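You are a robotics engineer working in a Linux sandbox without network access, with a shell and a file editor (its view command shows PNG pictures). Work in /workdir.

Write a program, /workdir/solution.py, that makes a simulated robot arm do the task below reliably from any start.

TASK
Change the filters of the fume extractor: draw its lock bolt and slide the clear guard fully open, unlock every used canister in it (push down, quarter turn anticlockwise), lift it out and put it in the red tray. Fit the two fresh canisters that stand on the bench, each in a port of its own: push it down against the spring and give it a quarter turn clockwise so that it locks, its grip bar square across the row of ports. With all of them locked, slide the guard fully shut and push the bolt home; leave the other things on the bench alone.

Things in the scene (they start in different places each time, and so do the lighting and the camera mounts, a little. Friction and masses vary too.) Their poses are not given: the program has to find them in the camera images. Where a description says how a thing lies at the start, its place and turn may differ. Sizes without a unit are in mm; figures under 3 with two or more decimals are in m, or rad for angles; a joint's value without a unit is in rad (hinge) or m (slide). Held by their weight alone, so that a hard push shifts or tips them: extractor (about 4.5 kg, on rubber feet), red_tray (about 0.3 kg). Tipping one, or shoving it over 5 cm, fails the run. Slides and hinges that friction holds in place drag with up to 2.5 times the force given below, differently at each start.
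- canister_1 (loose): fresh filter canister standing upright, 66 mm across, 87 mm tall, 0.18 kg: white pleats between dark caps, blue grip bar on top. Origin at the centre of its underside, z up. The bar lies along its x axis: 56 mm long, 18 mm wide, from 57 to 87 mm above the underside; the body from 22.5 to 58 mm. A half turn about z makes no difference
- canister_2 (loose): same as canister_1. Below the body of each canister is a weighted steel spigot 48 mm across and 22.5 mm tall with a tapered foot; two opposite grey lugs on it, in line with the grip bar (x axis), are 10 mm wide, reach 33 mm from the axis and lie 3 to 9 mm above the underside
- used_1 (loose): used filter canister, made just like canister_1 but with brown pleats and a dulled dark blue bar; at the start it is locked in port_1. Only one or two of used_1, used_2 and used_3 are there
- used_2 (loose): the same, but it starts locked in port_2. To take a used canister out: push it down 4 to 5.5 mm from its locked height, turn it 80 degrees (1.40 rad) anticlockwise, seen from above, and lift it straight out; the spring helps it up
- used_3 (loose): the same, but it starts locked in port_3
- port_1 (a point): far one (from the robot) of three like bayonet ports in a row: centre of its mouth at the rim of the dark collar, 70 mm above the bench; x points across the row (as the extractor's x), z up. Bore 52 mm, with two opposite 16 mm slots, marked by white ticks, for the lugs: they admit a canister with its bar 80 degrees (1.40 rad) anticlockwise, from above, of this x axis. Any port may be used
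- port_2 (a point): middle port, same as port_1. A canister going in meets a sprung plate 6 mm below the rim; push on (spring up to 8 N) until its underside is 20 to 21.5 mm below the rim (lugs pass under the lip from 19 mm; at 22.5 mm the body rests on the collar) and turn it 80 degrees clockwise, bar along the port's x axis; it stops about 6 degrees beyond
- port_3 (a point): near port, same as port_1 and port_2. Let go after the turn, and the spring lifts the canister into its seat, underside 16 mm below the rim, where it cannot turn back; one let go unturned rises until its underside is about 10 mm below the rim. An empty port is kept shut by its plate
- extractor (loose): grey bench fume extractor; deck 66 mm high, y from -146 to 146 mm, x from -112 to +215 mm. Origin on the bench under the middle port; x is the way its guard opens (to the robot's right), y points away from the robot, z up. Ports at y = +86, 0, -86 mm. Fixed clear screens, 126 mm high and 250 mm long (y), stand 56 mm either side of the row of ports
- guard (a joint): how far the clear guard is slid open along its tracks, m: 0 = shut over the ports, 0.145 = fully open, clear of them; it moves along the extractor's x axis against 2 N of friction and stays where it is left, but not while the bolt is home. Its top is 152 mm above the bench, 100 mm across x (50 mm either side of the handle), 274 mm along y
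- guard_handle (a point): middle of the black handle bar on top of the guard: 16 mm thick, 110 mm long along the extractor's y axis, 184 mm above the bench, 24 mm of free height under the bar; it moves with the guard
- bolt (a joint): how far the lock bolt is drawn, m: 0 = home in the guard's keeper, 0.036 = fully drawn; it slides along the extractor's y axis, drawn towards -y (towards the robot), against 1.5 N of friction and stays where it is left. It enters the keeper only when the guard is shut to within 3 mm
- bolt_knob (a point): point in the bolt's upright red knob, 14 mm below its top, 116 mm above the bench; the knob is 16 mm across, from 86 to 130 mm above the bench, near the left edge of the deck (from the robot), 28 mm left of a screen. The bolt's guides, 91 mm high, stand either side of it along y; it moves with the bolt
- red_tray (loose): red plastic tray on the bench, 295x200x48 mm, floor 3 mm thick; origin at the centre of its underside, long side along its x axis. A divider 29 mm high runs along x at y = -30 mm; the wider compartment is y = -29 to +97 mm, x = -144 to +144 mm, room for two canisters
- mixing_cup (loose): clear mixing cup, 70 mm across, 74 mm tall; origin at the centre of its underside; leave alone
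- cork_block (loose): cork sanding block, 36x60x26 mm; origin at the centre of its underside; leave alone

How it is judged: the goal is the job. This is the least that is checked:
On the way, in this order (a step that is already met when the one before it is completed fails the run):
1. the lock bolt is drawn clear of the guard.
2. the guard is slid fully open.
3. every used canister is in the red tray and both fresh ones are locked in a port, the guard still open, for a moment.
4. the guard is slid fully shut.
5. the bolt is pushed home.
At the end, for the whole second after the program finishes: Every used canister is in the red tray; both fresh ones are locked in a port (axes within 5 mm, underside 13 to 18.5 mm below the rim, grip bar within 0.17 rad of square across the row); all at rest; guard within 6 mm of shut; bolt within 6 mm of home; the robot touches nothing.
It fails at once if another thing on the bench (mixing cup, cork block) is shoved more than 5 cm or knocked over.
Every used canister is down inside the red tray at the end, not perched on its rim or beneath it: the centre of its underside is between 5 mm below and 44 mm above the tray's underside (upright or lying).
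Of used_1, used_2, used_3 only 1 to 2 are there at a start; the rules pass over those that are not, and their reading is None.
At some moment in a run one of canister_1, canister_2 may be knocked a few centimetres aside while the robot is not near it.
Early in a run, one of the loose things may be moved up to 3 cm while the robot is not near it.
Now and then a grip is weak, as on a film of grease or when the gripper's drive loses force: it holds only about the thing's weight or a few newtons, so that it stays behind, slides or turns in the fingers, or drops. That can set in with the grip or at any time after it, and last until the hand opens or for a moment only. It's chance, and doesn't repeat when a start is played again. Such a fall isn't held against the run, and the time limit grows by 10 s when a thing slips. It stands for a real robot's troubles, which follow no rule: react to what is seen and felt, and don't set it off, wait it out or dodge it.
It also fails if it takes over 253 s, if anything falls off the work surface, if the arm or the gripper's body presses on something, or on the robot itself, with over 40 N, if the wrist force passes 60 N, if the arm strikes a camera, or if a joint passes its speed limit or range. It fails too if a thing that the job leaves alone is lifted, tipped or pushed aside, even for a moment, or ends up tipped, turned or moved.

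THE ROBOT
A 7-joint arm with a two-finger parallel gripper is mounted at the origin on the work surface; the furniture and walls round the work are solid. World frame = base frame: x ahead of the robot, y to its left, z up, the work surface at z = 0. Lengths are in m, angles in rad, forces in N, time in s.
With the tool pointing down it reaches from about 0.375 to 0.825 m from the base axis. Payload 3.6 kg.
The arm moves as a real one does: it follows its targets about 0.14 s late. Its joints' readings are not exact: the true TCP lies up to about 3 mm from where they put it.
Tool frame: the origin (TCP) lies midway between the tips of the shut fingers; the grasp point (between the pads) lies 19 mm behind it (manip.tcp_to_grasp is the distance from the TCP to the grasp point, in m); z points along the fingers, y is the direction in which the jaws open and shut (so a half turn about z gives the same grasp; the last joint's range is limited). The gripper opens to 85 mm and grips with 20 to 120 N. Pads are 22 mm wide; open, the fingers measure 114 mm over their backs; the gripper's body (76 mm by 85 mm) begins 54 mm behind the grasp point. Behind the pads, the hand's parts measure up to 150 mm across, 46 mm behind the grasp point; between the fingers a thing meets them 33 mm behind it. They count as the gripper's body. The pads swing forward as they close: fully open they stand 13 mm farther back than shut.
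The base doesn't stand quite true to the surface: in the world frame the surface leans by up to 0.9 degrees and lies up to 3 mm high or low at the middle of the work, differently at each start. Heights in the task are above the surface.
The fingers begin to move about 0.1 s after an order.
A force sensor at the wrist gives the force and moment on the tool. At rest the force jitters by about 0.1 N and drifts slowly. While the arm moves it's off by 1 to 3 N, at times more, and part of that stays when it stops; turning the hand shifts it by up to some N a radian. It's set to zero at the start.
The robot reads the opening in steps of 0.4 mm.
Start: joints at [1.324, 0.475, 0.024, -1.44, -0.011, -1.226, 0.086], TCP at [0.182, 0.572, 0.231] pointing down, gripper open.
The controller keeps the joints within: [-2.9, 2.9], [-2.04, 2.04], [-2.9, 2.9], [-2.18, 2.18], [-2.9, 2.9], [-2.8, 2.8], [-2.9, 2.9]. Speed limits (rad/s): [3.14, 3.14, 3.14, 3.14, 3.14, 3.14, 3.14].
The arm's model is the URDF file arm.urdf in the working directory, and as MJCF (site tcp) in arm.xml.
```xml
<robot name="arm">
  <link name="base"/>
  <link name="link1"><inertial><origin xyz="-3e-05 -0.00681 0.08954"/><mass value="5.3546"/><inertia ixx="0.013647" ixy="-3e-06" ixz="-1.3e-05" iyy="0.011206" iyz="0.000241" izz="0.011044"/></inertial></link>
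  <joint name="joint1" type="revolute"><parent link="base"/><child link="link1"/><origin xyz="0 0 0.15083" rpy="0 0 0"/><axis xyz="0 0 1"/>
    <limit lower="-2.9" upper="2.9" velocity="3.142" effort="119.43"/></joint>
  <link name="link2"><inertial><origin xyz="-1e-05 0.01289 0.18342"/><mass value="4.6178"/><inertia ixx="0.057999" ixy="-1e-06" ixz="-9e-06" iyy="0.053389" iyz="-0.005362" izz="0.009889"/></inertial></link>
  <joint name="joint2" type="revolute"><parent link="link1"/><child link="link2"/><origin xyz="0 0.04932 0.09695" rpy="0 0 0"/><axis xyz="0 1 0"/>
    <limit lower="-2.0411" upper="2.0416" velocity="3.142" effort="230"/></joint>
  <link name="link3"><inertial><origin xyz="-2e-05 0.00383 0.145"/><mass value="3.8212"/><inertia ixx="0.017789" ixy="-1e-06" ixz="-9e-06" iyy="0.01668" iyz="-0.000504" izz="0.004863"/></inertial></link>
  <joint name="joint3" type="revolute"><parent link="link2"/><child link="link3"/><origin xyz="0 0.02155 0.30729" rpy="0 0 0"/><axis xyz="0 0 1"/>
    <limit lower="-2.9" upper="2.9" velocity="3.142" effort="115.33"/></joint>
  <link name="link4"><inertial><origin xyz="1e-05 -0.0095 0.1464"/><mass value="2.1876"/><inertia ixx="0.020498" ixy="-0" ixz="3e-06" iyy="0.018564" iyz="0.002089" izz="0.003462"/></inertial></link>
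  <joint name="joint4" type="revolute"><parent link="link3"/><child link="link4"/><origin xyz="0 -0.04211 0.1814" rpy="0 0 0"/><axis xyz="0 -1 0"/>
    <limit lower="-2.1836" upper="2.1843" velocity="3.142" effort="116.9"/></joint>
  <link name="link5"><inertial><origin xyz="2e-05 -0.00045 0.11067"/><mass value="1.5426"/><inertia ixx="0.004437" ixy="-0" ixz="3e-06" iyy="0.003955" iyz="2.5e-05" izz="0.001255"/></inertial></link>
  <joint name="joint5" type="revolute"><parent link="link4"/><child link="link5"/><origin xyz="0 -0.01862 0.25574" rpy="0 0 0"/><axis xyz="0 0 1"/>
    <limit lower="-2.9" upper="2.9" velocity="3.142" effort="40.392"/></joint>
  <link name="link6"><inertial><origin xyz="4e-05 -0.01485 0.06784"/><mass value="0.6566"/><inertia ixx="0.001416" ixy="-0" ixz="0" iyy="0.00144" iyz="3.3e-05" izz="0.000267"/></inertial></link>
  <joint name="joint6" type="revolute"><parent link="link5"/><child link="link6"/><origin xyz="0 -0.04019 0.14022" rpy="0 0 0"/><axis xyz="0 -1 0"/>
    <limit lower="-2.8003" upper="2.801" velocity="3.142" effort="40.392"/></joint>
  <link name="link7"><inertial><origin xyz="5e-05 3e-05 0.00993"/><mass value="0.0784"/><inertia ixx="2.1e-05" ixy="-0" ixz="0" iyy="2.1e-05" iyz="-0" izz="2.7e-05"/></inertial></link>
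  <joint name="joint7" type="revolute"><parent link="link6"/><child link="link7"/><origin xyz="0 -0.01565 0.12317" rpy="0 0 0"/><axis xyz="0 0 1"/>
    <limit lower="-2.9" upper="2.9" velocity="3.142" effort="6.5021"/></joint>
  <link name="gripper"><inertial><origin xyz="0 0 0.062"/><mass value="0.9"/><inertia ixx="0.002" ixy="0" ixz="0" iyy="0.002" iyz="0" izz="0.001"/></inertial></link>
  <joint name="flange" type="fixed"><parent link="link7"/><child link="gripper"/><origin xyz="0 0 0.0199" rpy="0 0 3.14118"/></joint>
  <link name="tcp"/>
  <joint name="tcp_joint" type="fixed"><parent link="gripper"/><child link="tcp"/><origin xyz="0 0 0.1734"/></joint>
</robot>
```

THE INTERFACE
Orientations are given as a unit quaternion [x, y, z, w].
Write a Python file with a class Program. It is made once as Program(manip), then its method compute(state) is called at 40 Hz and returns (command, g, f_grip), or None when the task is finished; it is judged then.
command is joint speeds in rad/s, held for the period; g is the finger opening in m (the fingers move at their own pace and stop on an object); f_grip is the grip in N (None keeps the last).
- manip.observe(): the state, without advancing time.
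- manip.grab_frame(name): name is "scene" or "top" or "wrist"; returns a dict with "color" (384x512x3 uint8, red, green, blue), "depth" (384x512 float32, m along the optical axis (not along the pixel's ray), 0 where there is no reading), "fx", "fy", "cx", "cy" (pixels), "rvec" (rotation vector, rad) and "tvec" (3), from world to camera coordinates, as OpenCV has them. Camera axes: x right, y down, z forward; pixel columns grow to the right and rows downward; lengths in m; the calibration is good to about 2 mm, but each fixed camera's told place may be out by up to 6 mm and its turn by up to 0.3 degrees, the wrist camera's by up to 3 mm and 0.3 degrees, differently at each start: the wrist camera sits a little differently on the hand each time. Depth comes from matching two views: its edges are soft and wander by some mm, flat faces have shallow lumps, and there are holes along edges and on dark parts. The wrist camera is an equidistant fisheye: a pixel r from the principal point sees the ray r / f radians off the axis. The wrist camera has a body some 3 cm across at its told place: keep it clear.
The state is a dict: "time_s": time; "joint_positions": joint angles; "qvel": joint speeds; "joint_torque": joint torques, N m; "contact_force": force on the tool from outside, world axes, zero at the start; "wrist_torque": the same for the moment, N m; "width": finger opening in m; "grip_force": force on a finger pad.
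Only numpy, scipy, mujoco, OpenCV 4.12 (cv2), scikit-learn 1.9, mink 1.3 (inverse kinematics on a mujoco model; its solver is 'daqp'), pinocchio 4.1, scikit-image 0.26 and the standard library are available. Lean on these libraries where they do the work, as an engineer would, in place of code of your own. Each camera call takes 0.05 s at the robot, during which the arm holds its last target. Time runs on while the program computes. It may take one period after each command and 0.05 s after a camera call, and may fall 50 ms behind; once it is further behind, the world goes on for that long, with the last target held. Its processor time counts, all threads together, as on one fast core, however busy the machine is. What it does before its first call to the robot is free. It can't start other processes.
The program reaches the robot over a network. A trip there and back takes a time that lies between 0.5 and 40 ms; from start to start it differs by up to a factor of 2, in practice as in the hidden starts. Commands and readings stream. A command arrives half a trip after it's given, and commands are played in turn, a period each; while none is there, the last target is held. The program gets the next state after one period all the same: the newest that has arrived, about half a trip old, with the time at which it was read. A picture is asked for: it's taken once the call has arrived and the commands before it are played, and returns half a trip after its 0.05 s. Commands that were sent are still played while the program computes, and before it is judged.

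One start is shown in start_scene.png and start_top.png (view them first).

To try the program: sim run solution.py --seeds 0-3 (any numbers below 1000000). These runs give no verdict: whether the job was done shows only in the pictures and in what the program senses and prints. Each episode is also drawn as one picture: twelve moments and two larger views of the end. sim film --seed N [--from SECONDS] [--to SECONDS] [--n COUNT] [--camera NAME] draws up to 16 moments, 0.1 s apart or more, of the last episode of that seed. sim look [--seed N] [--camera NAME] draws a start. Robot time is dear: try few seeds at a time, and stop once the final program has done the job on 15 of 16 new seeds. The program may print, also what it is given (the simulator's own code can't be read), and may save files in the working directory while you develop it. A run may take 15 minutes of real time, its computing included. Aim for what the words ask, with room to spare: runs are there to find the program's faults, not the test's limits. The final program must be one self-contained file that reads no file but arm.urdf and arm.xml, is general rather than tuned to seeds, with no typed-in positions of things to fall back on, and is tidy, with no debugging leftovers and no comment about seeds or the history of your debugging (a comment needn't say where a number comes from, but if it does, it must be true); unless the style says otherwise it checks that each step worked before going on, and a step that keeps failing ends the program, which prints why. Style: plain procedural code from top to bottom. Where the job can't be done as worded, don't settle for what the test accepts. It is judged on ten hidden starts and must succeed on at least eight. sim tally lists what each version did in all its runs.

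View /workdir/start_scene.png

View /workdir/start_top.png

```bash
cd /workdir; ls -la; cat arm.xml; sim --help; nproc; free -g; which python python3
```

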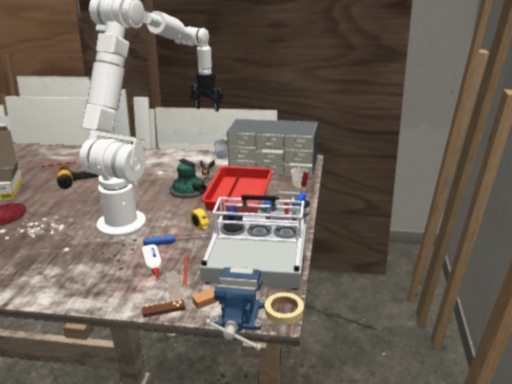

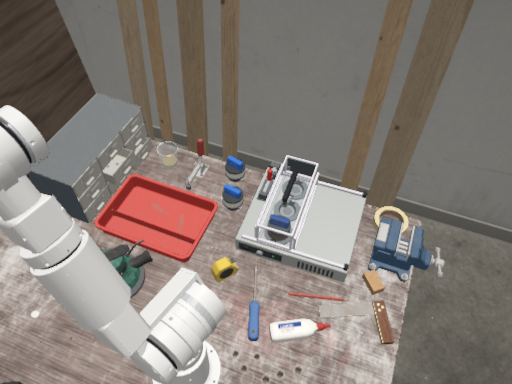

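```text
total 528
drwxr-xr-x  3 agent agent   4096 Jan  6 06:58 .
drwxr-xr-x 23 root  root    4096 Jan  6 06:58 ..
-rw-r--r--  1 agent agent   3479 Jan  1  1970 arm.urdf
-rw-r--r--  1 agent agent   2422 Jan  1  1970 arm.xml
drwxr-xr-x  2 agent agent   4096 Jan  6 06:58 pics
-rw-r--r--  1 agent agent 252152 Jan  1  1970 start_scene.png
-rw-r--r--  1 agent agent 265331 Jan  1  1970 start_top.png
<mujoco model="arm">
  <compiler angle="radian" eulerseq="XYZ"/>
  <worldbody>
    <body name="link1" pos="0 0 0.15083" euler="0 0 0">
      <joint name="joint1" axis="0 0 1" range="-2.9 2.9" armature="0.695"/>
      <inertial pos="-3e-05 -0.00681 0.08954" mass="5.3546" fullinertia="0.013647 0.011206 0.011044 -3e-06 -1.3e-05 0.000241"/>
      <body name="link2" pos="0 0.04932 0.09695" euler="0 0 0">
        <joint name="joint2" axis="0 1 0" range="-2.0411 2.0416" armature="1.37"/>
        <inertial pos="-1e-05 0.01289 0.18342" mass="4.6178" fullinertia="0.057999 0.053389 0.009889 -1e-06 -9e-06 -0.005362"/>
        <body name="link3" pos="0 0.02155 0.30729" euler="0 0 0">
          <joint name="joint3" axis="0 0 1" range="-2.9 2.9" armature="0.344"/>
          <inertial pos="-2e-05 0.00383 0.145" mass="3.8212" fullinertia="0.017789 0.01668 0.004863 -1e-06 -9e-06 -0.000504"/>
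          <body name="link4" pos="0 -0.04211 0.1814" euler="0 0 0">
            <joint name="joint4" axis="0 -1 0" range="-2.1836 2.1843" armature="0.401"/>
            <inertial pos="1e-05 -0.0095 0.1464" mass="2.1876" fullinertia="0.020498 0.018564 0.003462 -0 3e-06 0.002089"/>
            <body name="link5" pos="0 -0.01862 0.25574" euler="0 0 0">
              <joint name="joint5" axis="0 0 1" range="-2.9 2.9" armature="0.0459"/>
              <inertial pos="2e-05 -0.00045 0.11067" mass="1.5426" fullinertia="0.004437 0.003955 0.001255 -0 3e-06 2.5e-05"/>
              <body name="link6" pos="0 -0.04019 0.14022" euler="0 0 0">
                <joint name="joint6" axis="0 -1 0" range="-2.8003 2.801" armature="0.0444"/>
                <inertial pos="4e-05 -0.01485 0.06784" mass="0.6566" fullinertia="0.001416 0.00144 0.000267 -0 0 3.3e-05"/>
                <body name="link7" pos="0 -0.01565 0.12317" euler="0 0 0">
                  <joint name="joint7" axis="0 0 1" range="-2.9 2.9" armature="0.00409"/>
                  <inertial pos="5e-05 3e-05 0.00993" mass="0.0784" fullinertia="2.1e-05 2.1e-05 2.7e-05 -0 0 -0"/>
                  <body name="gripper" pos="0 0 0.0199" euler="0 0 3.14118">
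                    <inertial pos="0 0 0.062" mass="0.9" diaginertia="0.002 0.002 0.001"/>
                    <site name="tcp" pos="0 0 0.1734"/>
                  </body>
                </body>
              </body>
            </body>
          </body>
        </body>
      </body>
    </body>
  </worldbody>
</mujoco>usage: sim [-h] {run,look,film,tally} ...

positional arguments:
  {run,look,film,tally}

options:
  -h, --help            show this help message and exit
4
               total        used        free      shared  buff/cache   available
Mem:               7           0           6           0           0           7
Swap:              0           0           0
/bin/python
/bin/python3
```

```bash
cd /workdir; for c in run look film tally; do sim $c --help; done; ls pics; python -c "import matplotlib; print(matplotlib.__version__)"; python -V; pip list 2>/dev/null | head -60
```

```bash
cd /workdir; for s in 1 2 3 4 5 6; do sim look --seed $s --camera top; done; ls pics
```

```text
usage: sim run [-h] [--seeds SEEDS] [--film] program

positional arguments:
  program

options:
  -h, --help     show this help message and exit
  --seeds SEEDS
  --film
usage: sim look [-h] [--seed SEED] [--camera CAMERA]

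options:
  -h, --help       show this help message and exit
  --seed SEED
  --camera CAMERA
usage: sim film [-h] [--seed SEED] [--from START] [--to STOP] [--n N]
                [--camera CAMERA]

options:
  -h, --help       show this help message and exit
  --seed SEED
  --from START
  --to STOP
  --n N
  --camera CAMERA
usage: sim tally [-h] [program]

positional arguments:
  program

options:
  -h, --help  show this help message and exit
Python 3.13.15
Traceback (most recent call last):
  File "<string>", line 1, in <module>
    import matplotlib; print(matplotlib.__version__)
    ^^^^^^^^^^^^^^^^^
ModuleNotFoundError: No module named 'matplotlib'
```

```text
picture: /workdir/pics/look_1.png
picture: /workdir/pics/look_2.png
picture: /workdir/pics/look_3.png
picture: /workdir/pics/look_4.png
picture: /workdir/pics/look_5.png
picture: /workdir/pics/look_6.png
look_1.png
look_2.png
look_3.png
look_4.png
look_5.png
look_6.png
```

```bash
cd /workdir; python -c "
import cv2,numpy as np
ims=[cv2.imread(f'pics/look_{i}.png') for i in range(1,7)]
print(ims[0].shape)
cv2.imwrite('m.png',np.vstack([np.hstack(ims[:3]),np.hstack(ims[3:])]))"
```

View /workdir/m.png

```text
(384, 512, 3)
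```

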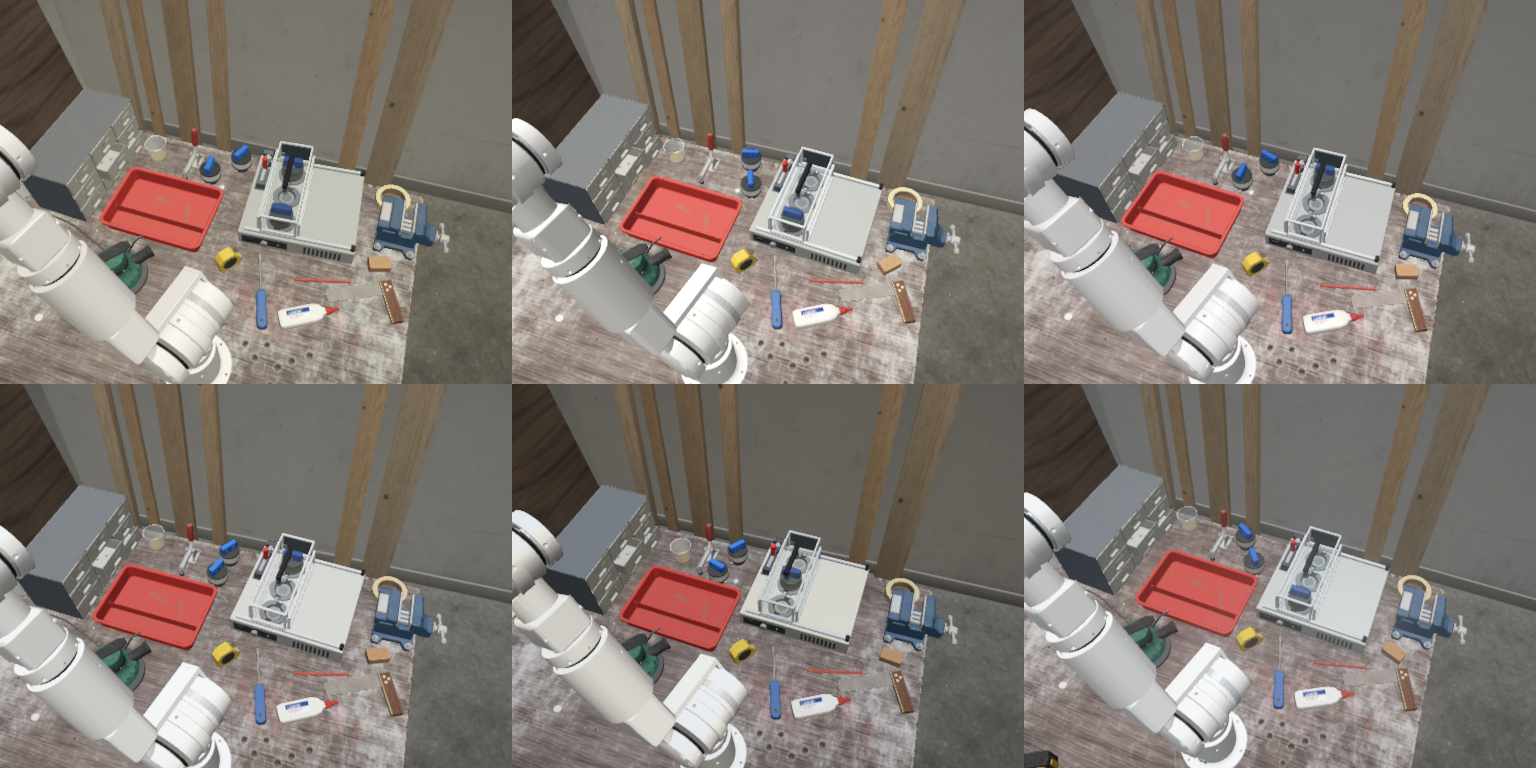

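```bash
cd /workdir; mkdir -p dev data; cat > dev/p0.py <<'E'
import numpy as np,pickle,time
class Program:
    def __init__(s,m): s.m=m; s.n=0
    def compute(s,st):
        if s.n==0:
            print(st, s.m.tcp_to_grasp, [a for a in dir(s.m) if a[0]!='_'])
            d={k:s.m.grab_frame(k) for k in('scene','top','wrist')}
            d['st']=st
            pickle.dump(d,open('data/p0.pkl','wb'))
        s.n+=1
        if s.n>3: return None
        print(st['time_s'])
        return np.zeros(7),0.085,None
E
time sim run dev/p0.py --seeds 1; ls data pics
```

```text
seed 1: ran (1.52 s)
  peaks (forces smoothed over 0.04 s; joint_speed as a share of its limit): {'wrist_N': 0.29, 'joint_speed': 0.0}
  printed:
    {'time_s': 0.0, 'joint_positions': array([ 1.32759543,  0.47556034,  0.02637815, -1.4438321 , -0.01141259,
           -1.2261801 ,  0.0862002 ]), 'qvel': array([ 0.00290948, -0.00089484,  0.00835432,  0.00276114,  0.0037626 ,
            0.00219713,  0.00108994]), 'joint_torque': array([-6.67455626e-01, -4.82985418e+01, -2.53426132e+00,  1.37367144e+01,
           -1.71393622e+00,  1.29686856e-01,  1.13407021e-02]), 'contact_force': array([0., 0., 0.]), 'wrist_torque': array([ 0.00468902, -0.01072825,  0.00317406]), 'grip_force': 0.0, 'width': 0.08543200000000001} 0.0187 ['PlanningError', 'grab_frame', 'observe', 'tcp_to_grasp']
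    0.0
    0.175
    0.2
seed 1 drawn, picture: /workdir/pics/film_1_1.png
1 run
data:
p0.pkl

pics:
film_1_1.png
look_1.png
look_2.png
look_3.png
look_4.png
look_5.png
look_6.png

real	0m6.982s
user	0m0.035s
sys	0m0.000s
```

```bash
cd /workdir; cat > dev/v.py <<'E'
import numpy as np,pickle,cv2
def cloud(f,fish=False):
    v,u=np.mgrid[:384,:512]
    x=(u-f['cx'])/f['fx'];y=(v-f['cy'])/f['fy']
    if fish:
        r=np.hypot(x,y)+1e-9;k=np.tan(np.minimum(r,1.5))/r;x=x*k;y=y*k
    d=f['depth'];P=np.dstack([x*d,y*d,d])
    R=cv2.Rodrigues(np.array(f['rvec'],float))[0]
    return (P-np.ravel(f['tvec']))@R
def cm(a,lo,hi,valid):
    im=cv2.applyColorMap((np.clip((a-lo)/(hi-lo),0,1)*255).astype(np.uint8),cv2.COLORMAP_TURBO);im[~valid]=0;return im
E
python - <<'E'
import sys;sys.path.insert(0,'dev')
from v import *
d=pickle.load(open('data/p0.pkl','rb'))
rows=[]
for k in('scene','top','wrist'):
    f=d[k];R=cv2.Rodrigues(np.array(f['rvec'],float))[0]
    print(k,{a:f[a] for a in f if a not in('color','depth')},-R.T@f['tvec'],R)
    P=cloud(f,k=='wrist')
    rows.append(np.vstack([f['color'][...,::-1],cm(P[...,2],-.02,.22,f['depth']>0)]))
cv2.imwrite('m.png',np.hstack(rows))
import mujoco
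m=mujoco.MjModel.from_xml_path('arm.xml');D=mujoco.MjData(m);D.qpos[:]=d['st']['joint_positions'];mujoco.mj_kinematics(m,D)
Rt=D.site_xmat[0].reshape(3,3);p=D.site_xpos[0]
print(p,Rt);print(Rt.T@(-R.T@f['tvec']-p),Rt.T@R.T)
E
```

View /workdir/m.png

```text
scene {'fx': 509.82272285413984, 'fy': 509.82272285413984, 'cx': 256.5616774603568, 'cy': 197.7639065358031, 'rvec': array([ 2.04339643,  0.1547044 , -0.11199202]), 'tvec': array([-0.51738438,  0.08362411,  1.79822084])} [ 0.76877746 -1.45615144  0.89268246] [[ 0.98732935  0.15817668 -0.0126842 ]
 [ 0.06144789 -0.4548006  -0.88847092]
 [-0.14630416  0.876434   -0.4587576 ]]
top {'fx': 456.9178785765527, 'fy': 456.9178785765527, 'cx': 258.7209292827314, 'cy': 184.8535593633691, 'rvec': array([ 2.06965759, -1.52889122,  0.48515812]), 'tvec': array([-0.1427621 ,  0.44248797,  1.12322749])} [-0.25170616 -0.25116018  1.16248836] [[ 0.29967594 -0.95386376 -0.01839176]
 [-0.76873234 -0.23000636 -0.59678109]
 [ 0.56501763  0.19297927 -0.80219329]]
wrist {'fx': 297.3186396354542, 'fy': 297.3186396354542, 'cx': 254.01117580667432, 'cy': 191.03889241026235, 'rvec': array([-2.81377127,  0.42917091,  0.06549965]), 'tvec': array([-0.01908295,  0.5343654 ,  0.55320991])} [0.21925848 0.63685967 0.3718699 ] [[ 9.54496723e-01 -2.98220493e-01 -7.36656838e-04]
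 [-2.84863816e-01 -9.12472234e-01  2.93678443e-01]
 [-8.82531088e-02 -2.80105264e-01 -9.55903986e-01]]
[0.17776101 0.57150788 0.22977813] [[ 0.29707942  0.95485039 -0.00213417]
 [ 0.95484475 -0.29708534 -0.00343472]
 [-0.00391367 -0.00101742 -0.99999182]]
[ 0.07417276  0.02006425 -0.14240363] [[-1.19005702e-03 -9.57045863e-01 -2.89934130e-01]
 [ 9.99999254e-01 -1.21899156e-03 -8.07952409e-05]
 [-2.76102507e-04 -2.89934010e-01  9.57046599e-01]]
```

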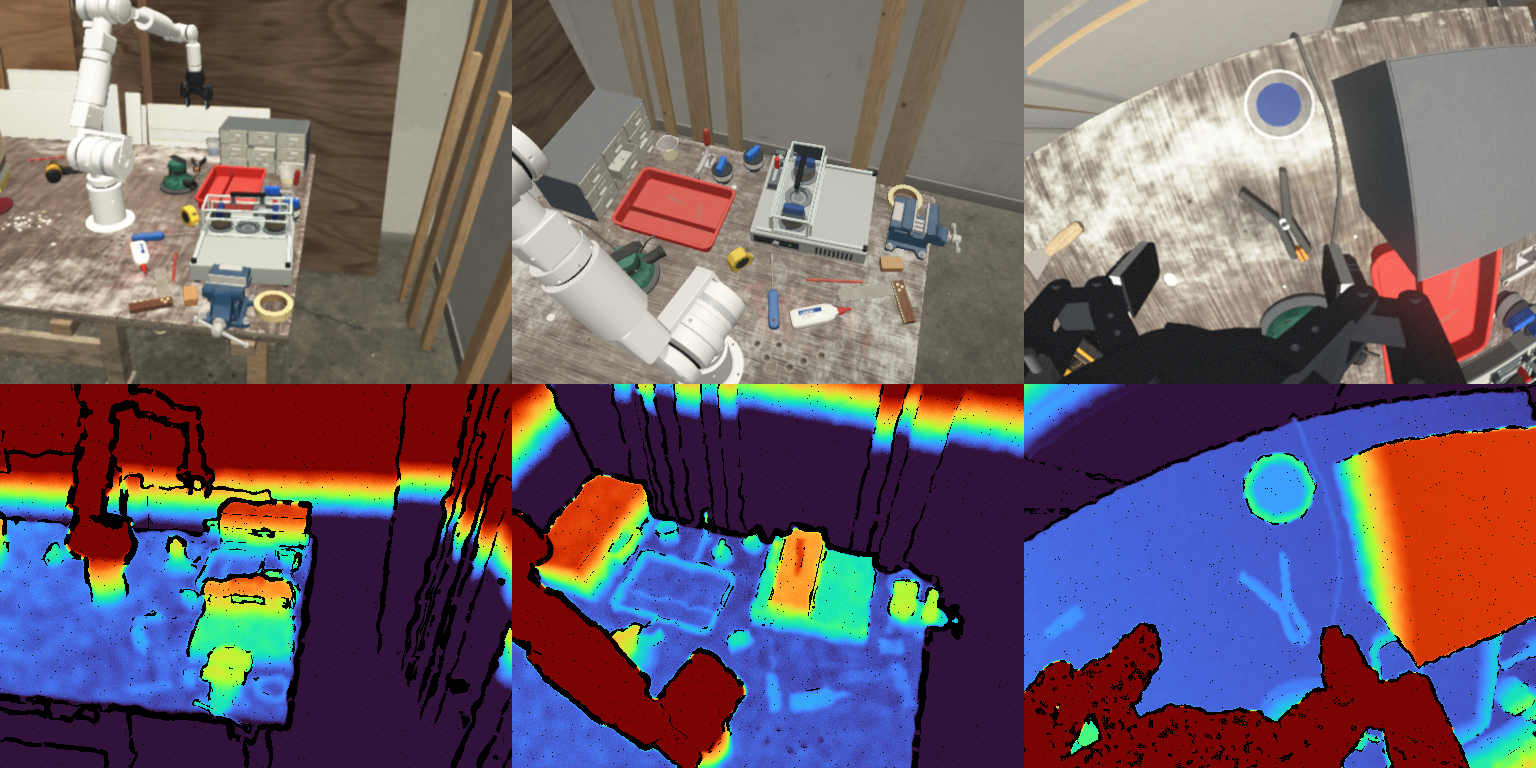

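```bash
cd /workdir; cat >> dev/v.py <<'E'
def ortho(f,fish,x0,x1,y0,y1,res=0.001,sp=1):
    P=cloud(f,fish).reshape(-1,3);C=f['color'].reshape(-1,3)[:,::-1];ok=(f['depth'].ravel()>0)&(P[:,2]<.22)&(P[:,2]>-.03)
    P=P[ok];C=C[ok];o=np.argsort(P[:,2]);P=P[o];C=C[o]
    H=int((x1-x0)/res);W=int((y1-y0)/res)
    im=np.zeros((H,W,3),np.uint8);z=np.full((H,W),-1.)
    for a in range(-sp,sp+1):
      for b in range(-sp,sp+1):
        r=((x1-P[:,0])/res).astype(int)+a;c=((y1-P[:,1])/res).astype(int)+b;k=(r>=0)&(r<H)&(c>=0)&(c<W)
        k[k]&=P[k,2]>z[r[k],c[k]]
        im[r[k],c[k]]=C[k];z[r[k],c[k]]=P[k,2]
    return im,z
def grid(im,x1,y1,res,step=.1):
    for v in np.arange(-1,1.01,step):
        r=int((x1-v)/res);c=int((y1-v)/res)
        cv2.line(im,(0,r),(8,r),(0,255,255));cv2.putText(im,'%.2f'%v,(10,r+4),0,.4,(0,255,255))
        cv2.line(im,(c,0),(c,8),(0,255,255));cv2.putText(im,'%.2f'%v,(c-12,20),0,.4,(0,255,255))
    return im
E
python - <<'E'
import sys;sys.path.insert(0,'dev')
from v import *
d=pickle.load(open('data/p0.pkl','rb'))
im,z=ortho(d['top'],False,.1,.85,-.6,.65)
cv2.imwrite('m.png',np.vstack([grid(im,.85,.65,.001),grid(cm(z,-.02,.22,z>-1),.85,.65,.001)]))
E
```

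View /workdir/m.png

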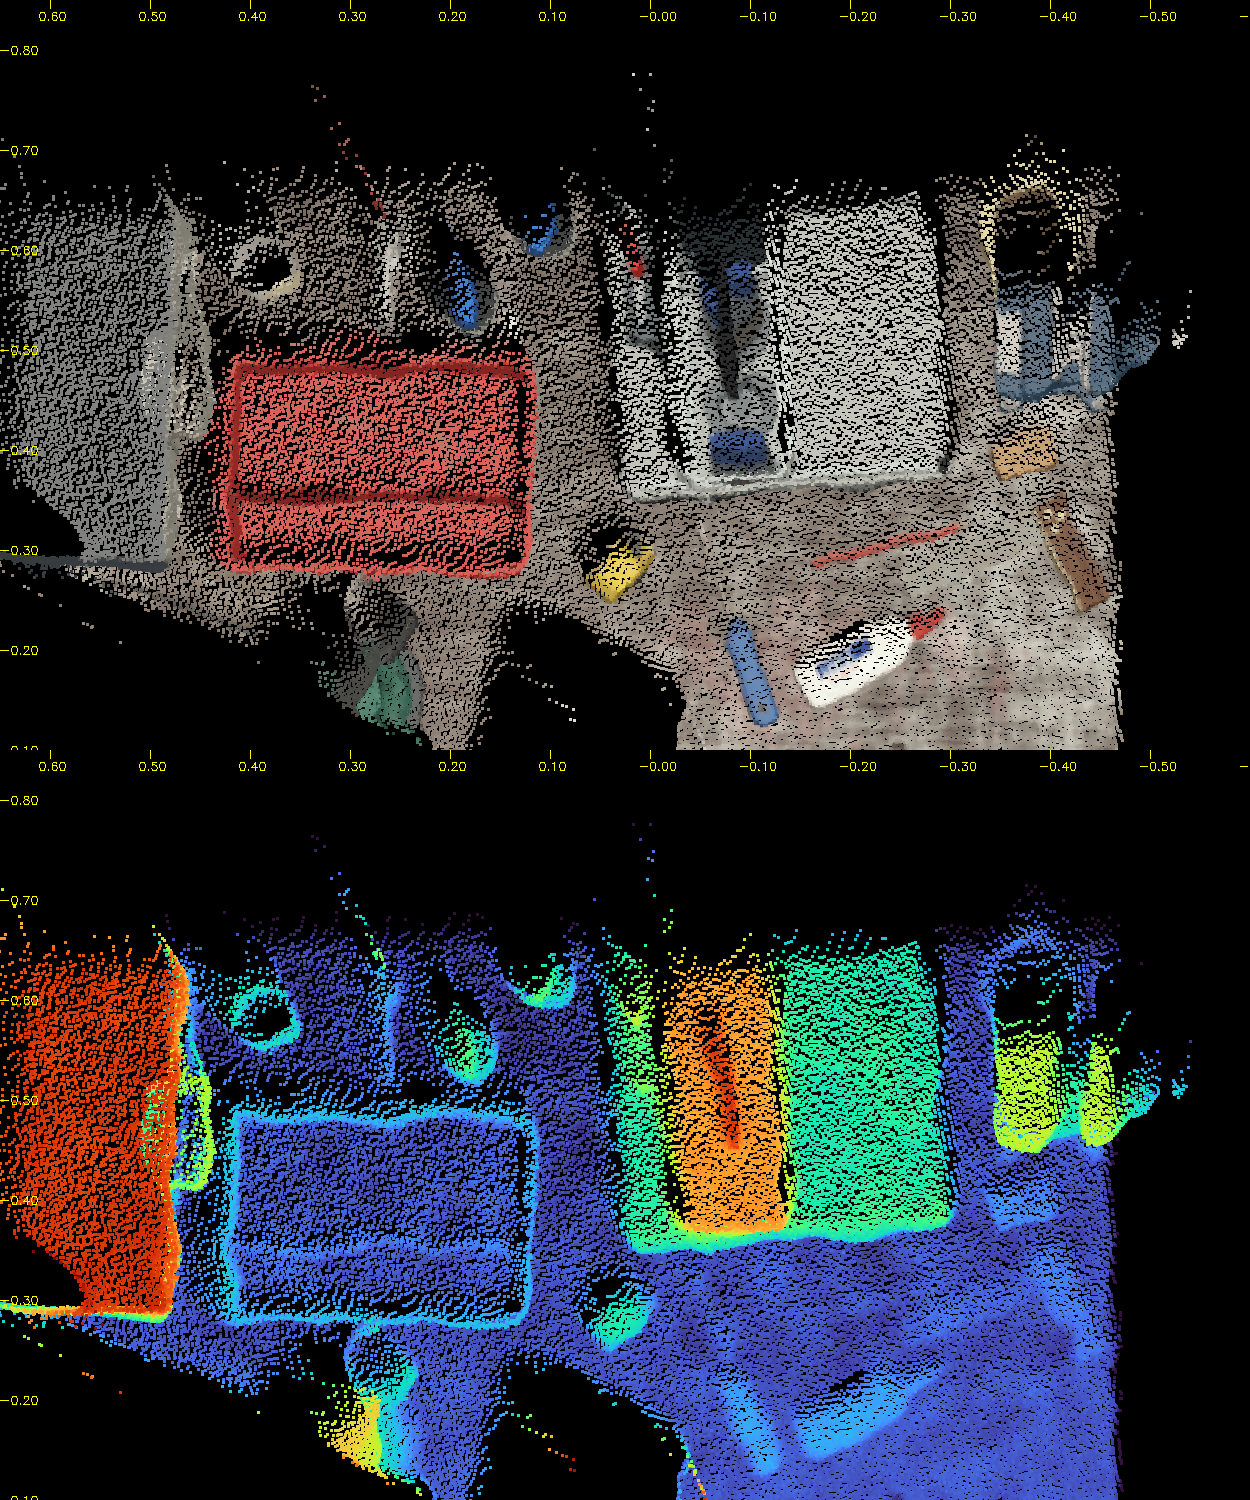

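```bash
cd /workdir; cat > dev/lib.py <<'E'
import numpy as np,pickle,time,mujoco,mink,cv2,types
from scipy.spatial.transform import Rotation
DT=.025
S=types.SimpleNamespace()
def down(yaw):
    c,s=np.cos(yaw),np.sin(yaw)
    return np.array([[c,s,0],[s,-c,0],[0,0,-1.]])
def fk(q):
    S.d.qpos[:]=q;mujoco.mj_kinematics(S.model,S.d)
    return S.d.site_xpos[0].copy(),S.d.site_xmat[0].reshape(3,3).copy()
def step(p,R):
    S.task.set_target(mink.SE3.from_rotation_and_translation(mink.SO3.from_matrix(R),p))
    q0=S.cfg.q.copy()
    for _ in range(2):
        S.cfg.integrate_inplace(mink.solve_ik(S.cfg,[S.task,S.post],DT,'daqp',damping=1e-6),DT)
    v=(S.cfg.q-q0)/DT
    S.p,S.R=p,R
    S.log.append(np.r_[S.st['time_s'],p,fk(S.st['joint_positions'])[0],S.st['contact_force'],S.st['wrist_torque'],S.st['width'],S.st['grip_force'],S.cfg.q-S.st['joint_positions']])
    yield v,S.g,S.f
def wait(t):
    for _ in range(round(t/DT)): yield from step(S.p,S.R)
def move(p,R=None,v=.25,w=1.2):
    p=np.array(p,float);p0,R0=S.p,S.R
    if R is None:R=R0
    rv=Rotation.from_matrix(R@R0.T).as_rotvec()
    L=np.linalg.norm(p-p0)
    T=max(1.5*L/v,1.5*np.linalg.norm(rv)/w,np.sqrt(6*L/1.),.2);n=int(np.ceil(T/DT))
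    for i in range(1,n+1):
        u=i/n;s=u*u*(3-2*u)
        yield from step(p0+s*(p-p0),Rotation.from_rotvec(s*rv).as_matrix()@R0)
def snap(name,cams=('wrist',)):
    yield from wait(.5)
    for c in cams:
        f=S.m.grab_frame(c);f['st']=S.m.observe();f['cmd']=(S.p,S.R);S.fr[name+'_'+c]=f
class Program:
    def __init__(s,m):
        S.m=m;S.model=mujoco.MjModel.from_xml_path('arm.xml');S.d=mujoco.MjData(S.model);S.cfg=mink.Configuration(S.model)
        S.task=mink.FrameTask('tcp','site',1.,.5);S.post=mink.PostureTask(S.model,cost=[0,0,.01,0,0,0,0]);S.post.set_target(np.zeros(7))
        S.g=.085;S.f=40;S.log=[];S.fr={};s.gen=None
    def compute(s,st):
        S.st=st
        if s.gen is None:
            S.cfg.update(st['joint_positions']);S.p,S.R=fk(st['joint_positions']);s.gen=main()
        r=next(s.gen,None)
        if r is None: pickle.dump((S.fr,np.array(S.log)),open(OUT,'wb'))
        return r
E
cat dev/lib.py - > dev/p1.py <<'E'
OUT='data/p1.pkl'
def main():
    yield from move(S.p+[0,0,.1])
    yield from move([.42,.27,.30],down(.3));yield from snap('a')
    yield from move([.57,.15,.22],down(0));yield from snap('b')
    yield from move([.57,.15,.26],down(0))
    yield from move([.5,-.075,.27],down(0));yield from snap('c',('wrist','top','scene'))
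    yield from move([.5,-.075,.27],down(-1.57));yield from snap('d')
    yield from move([.5,-.075,.27],down(0))
    yield from move([.5,-.075,.27],down(1.57));yield from snap('e')
    yield from move([.57,.02,.21],down(1.57));yield from snap('f')
E
time sim run dev/p1.py --seeds 1
python - <<'E'
import sys;sys.path.insert(0,'dev')
from v import *
np.set_printoptions(precision=4,suppress=True,linewidth=200)
fr,log=pickle.load(open('data/p1.pkl','rb'))
import mujoco
m=mujoco.MjModel.from_xml_path('arm.xml');D=mujoco.MjData(m)
ims=[];zs=[]
for k,f in fr.items():
    if 'wrist' not in k: continue
    R=cv2.Rodrigues(np.array(f['rvec'],float))[0]
    D.qpos[:]=f['st']['joint_positions'];mujoco.mj_kinematics(m,D);Rt=D.site_xmat[0].reshape(3,3);p=D.site_xpos[0]
    print(k,Rt.T@(-R.T@f['tvec']-p),cv2.Rodrigues(Rt.T@R.T)[0].ravel(),p-f['cmd'][0],f['st']['contact_force'],D.qpos)
    ims.append(f['color'][...,::-1]);zs.append(cm(cloud(f,1)[...,2],-.02,.22,f['depth']>0))
cv2.imwrite('m.png',np.vstack([np.hstack(ims[:3]),np.hstack(zs[:3]),np.hstack(ims[3:]),np.hstack(zs[3:])]))
E
```

View /workdir/m.png

```text
seed 1: ran (17.83 s)
  peaks (forces smoothed over 0.04 s; joint_speed as a share of its limit): {'wrist_N': 1.62, 'joint_speed': 0.38}
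seed 1 drawn, picture: /workdir/pics/film_2_1.png
1 run
a_wrist [ 0.074   0.0196 -0.1424] [-0.2312 -0.2311  1.5588] [ 0.0017 -0.0011  0.001 ] [-1.8775 -0.1819 -0.2433] [ 0.6615  0.2389 -0.0025 -1.6006 -0.     -1.2995  0.3633]
b_wrist [ 0.0743  0.0205 -0.1424] [-0.2309 -0.231   1.5604] [ 0.0014 -0.0015  0.0016] [-2.3969 -0.0079  0.0422] [ 0.3343  0.4672 -0.0024 -1.4818 -0.0006 -1.1906  0.3351]
c_wrist [ 0.0742  0.02   -0.1424] [-0.2311 -0.2309  1.5596] [ 0.0009 -0.0038  0.0015] [-2.2557  0.158   0.0239] [-0.0632  0.2699 -0.0026 -1.638  -0.0002 -1.2301 -0.0585]
d_wrist [ 0.0742  0.02   -0.1424] [-0.231  -0.2309  1.5596] [ 0.001  -0.0033  0.0014] [-2.6411  2.7016  0.0361] [-0.0624  0.2699 -0.0026 -1.638   0.0001 -1.2298  1.5124]
e_wrist [ 0.0742  0.02   -0.1424] [-0.231  -0.2309  1.5596] [ 0.001  -0.0031  0.0014] [ 0.3968  0.7037 -0.0041] [-0.0621  0.2699 -0.0026 -1.638   0.0001 -1.2298 -1.6284]
f_wrist [ 0.0744  0.0202 -0.1424] [-0.2318 -0.2298  1.5594] [ 0.0009 -0.003   0.0016] [ 0.1066  0.5825 -0.1142] [ 0.1124  0.4392 -0.0028 -1.5536  0.0001 -1.1473 -1.4543]

real	0m29.068s
user	0m0.033s
sys	0m0.011s
```

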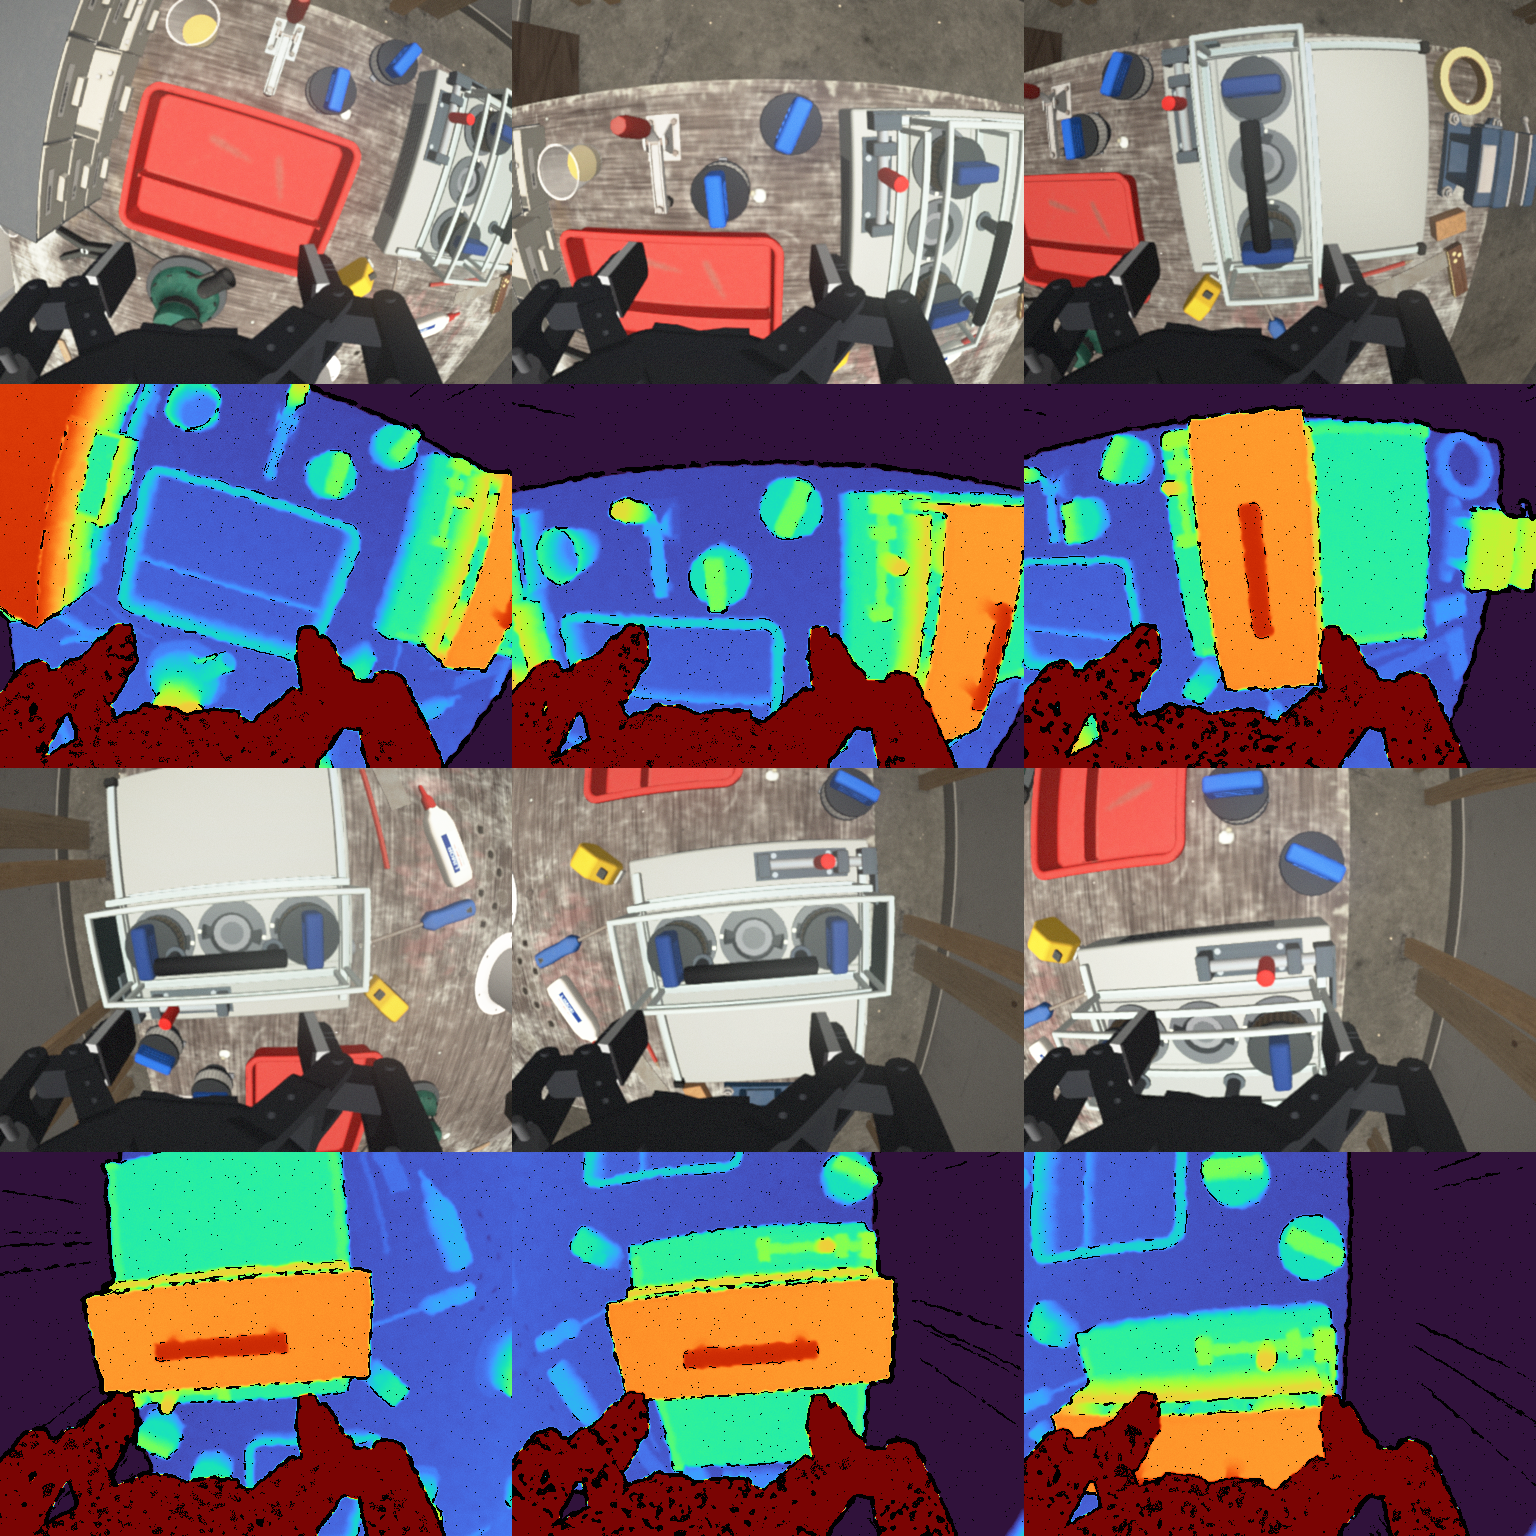

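```bash
cd /workdir; cat >> dev/v.py <<'E'
def plot(t,series,fn='m.png',W=1500,H=220):
    out=[]
    cols=[(0,0,255),(0,160,0),(255,0,0),(0,160,200),(200,0,200),(200,160,0),(0,0,0)]
    for name,Y in series:
        Y=np.asarray(Y,float).reshape(len(t),-1);im=np.full((H,W,3),255,np.uint8);lo,hi=np.nanmin(Y),np.nanmax(Y)+1e-9
        X=60+(t-t[0])/(t[-1]-t[0])*(W-70);fy=lambda y:H-15-(y-lo)/(hi-lo)*(H-30)
        for y in np.linspace(lo,hi,5): cv2.line(im,(60,int(fy(y))),(W,int(fy(y))),(220,220,220));cv2.putText(im,'%.3g'%y,(0,int(fy(y))+4),0,.4,(0,0,0))
        for x in np.linspace(t[0],t[-1],16):
            xx=int(60+(x-t[0])/(t[-1]-t[0])*(W-70));cv2.line(im,(xx,0),(xx,H),(230,230,230));cv2.putText(im,'%.1f'%x,(xx-10,H-2),0,.35,(0,0,0))
        for j in range(Y.shape[1]): cv2.polylines(im,[np.c_[X,fy(Y[:,j])].astype(np.int32)],0,cols[j%7],1,cv2.LINE_AA)
        cv2.putText(im,name,(70,14),0,.5,(0,0,0));out.append(im)
    cv2.imwrite(fn,np.vstack(out))
E
python - <<'E'
import sys;sys.path.insert(0,'dev')
from v import *
np.set_printoptions(precision=4,suppress=True,linewidth=200)
fr,L=pickle.load(open('data/p1.pkl','rb'))
plot(L[:,0],[('cmd',L[:,1:4]),('err mm',np.clip((L[:,4:7]-L[:,1:4])*1e3,-6,6)),('F',L[:,7:10]),('T',L[:,10:13]),('dq mrad',np.clip(L[:,15:22]*1e3,-10,10))])
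E
```

View /workdir/m.png

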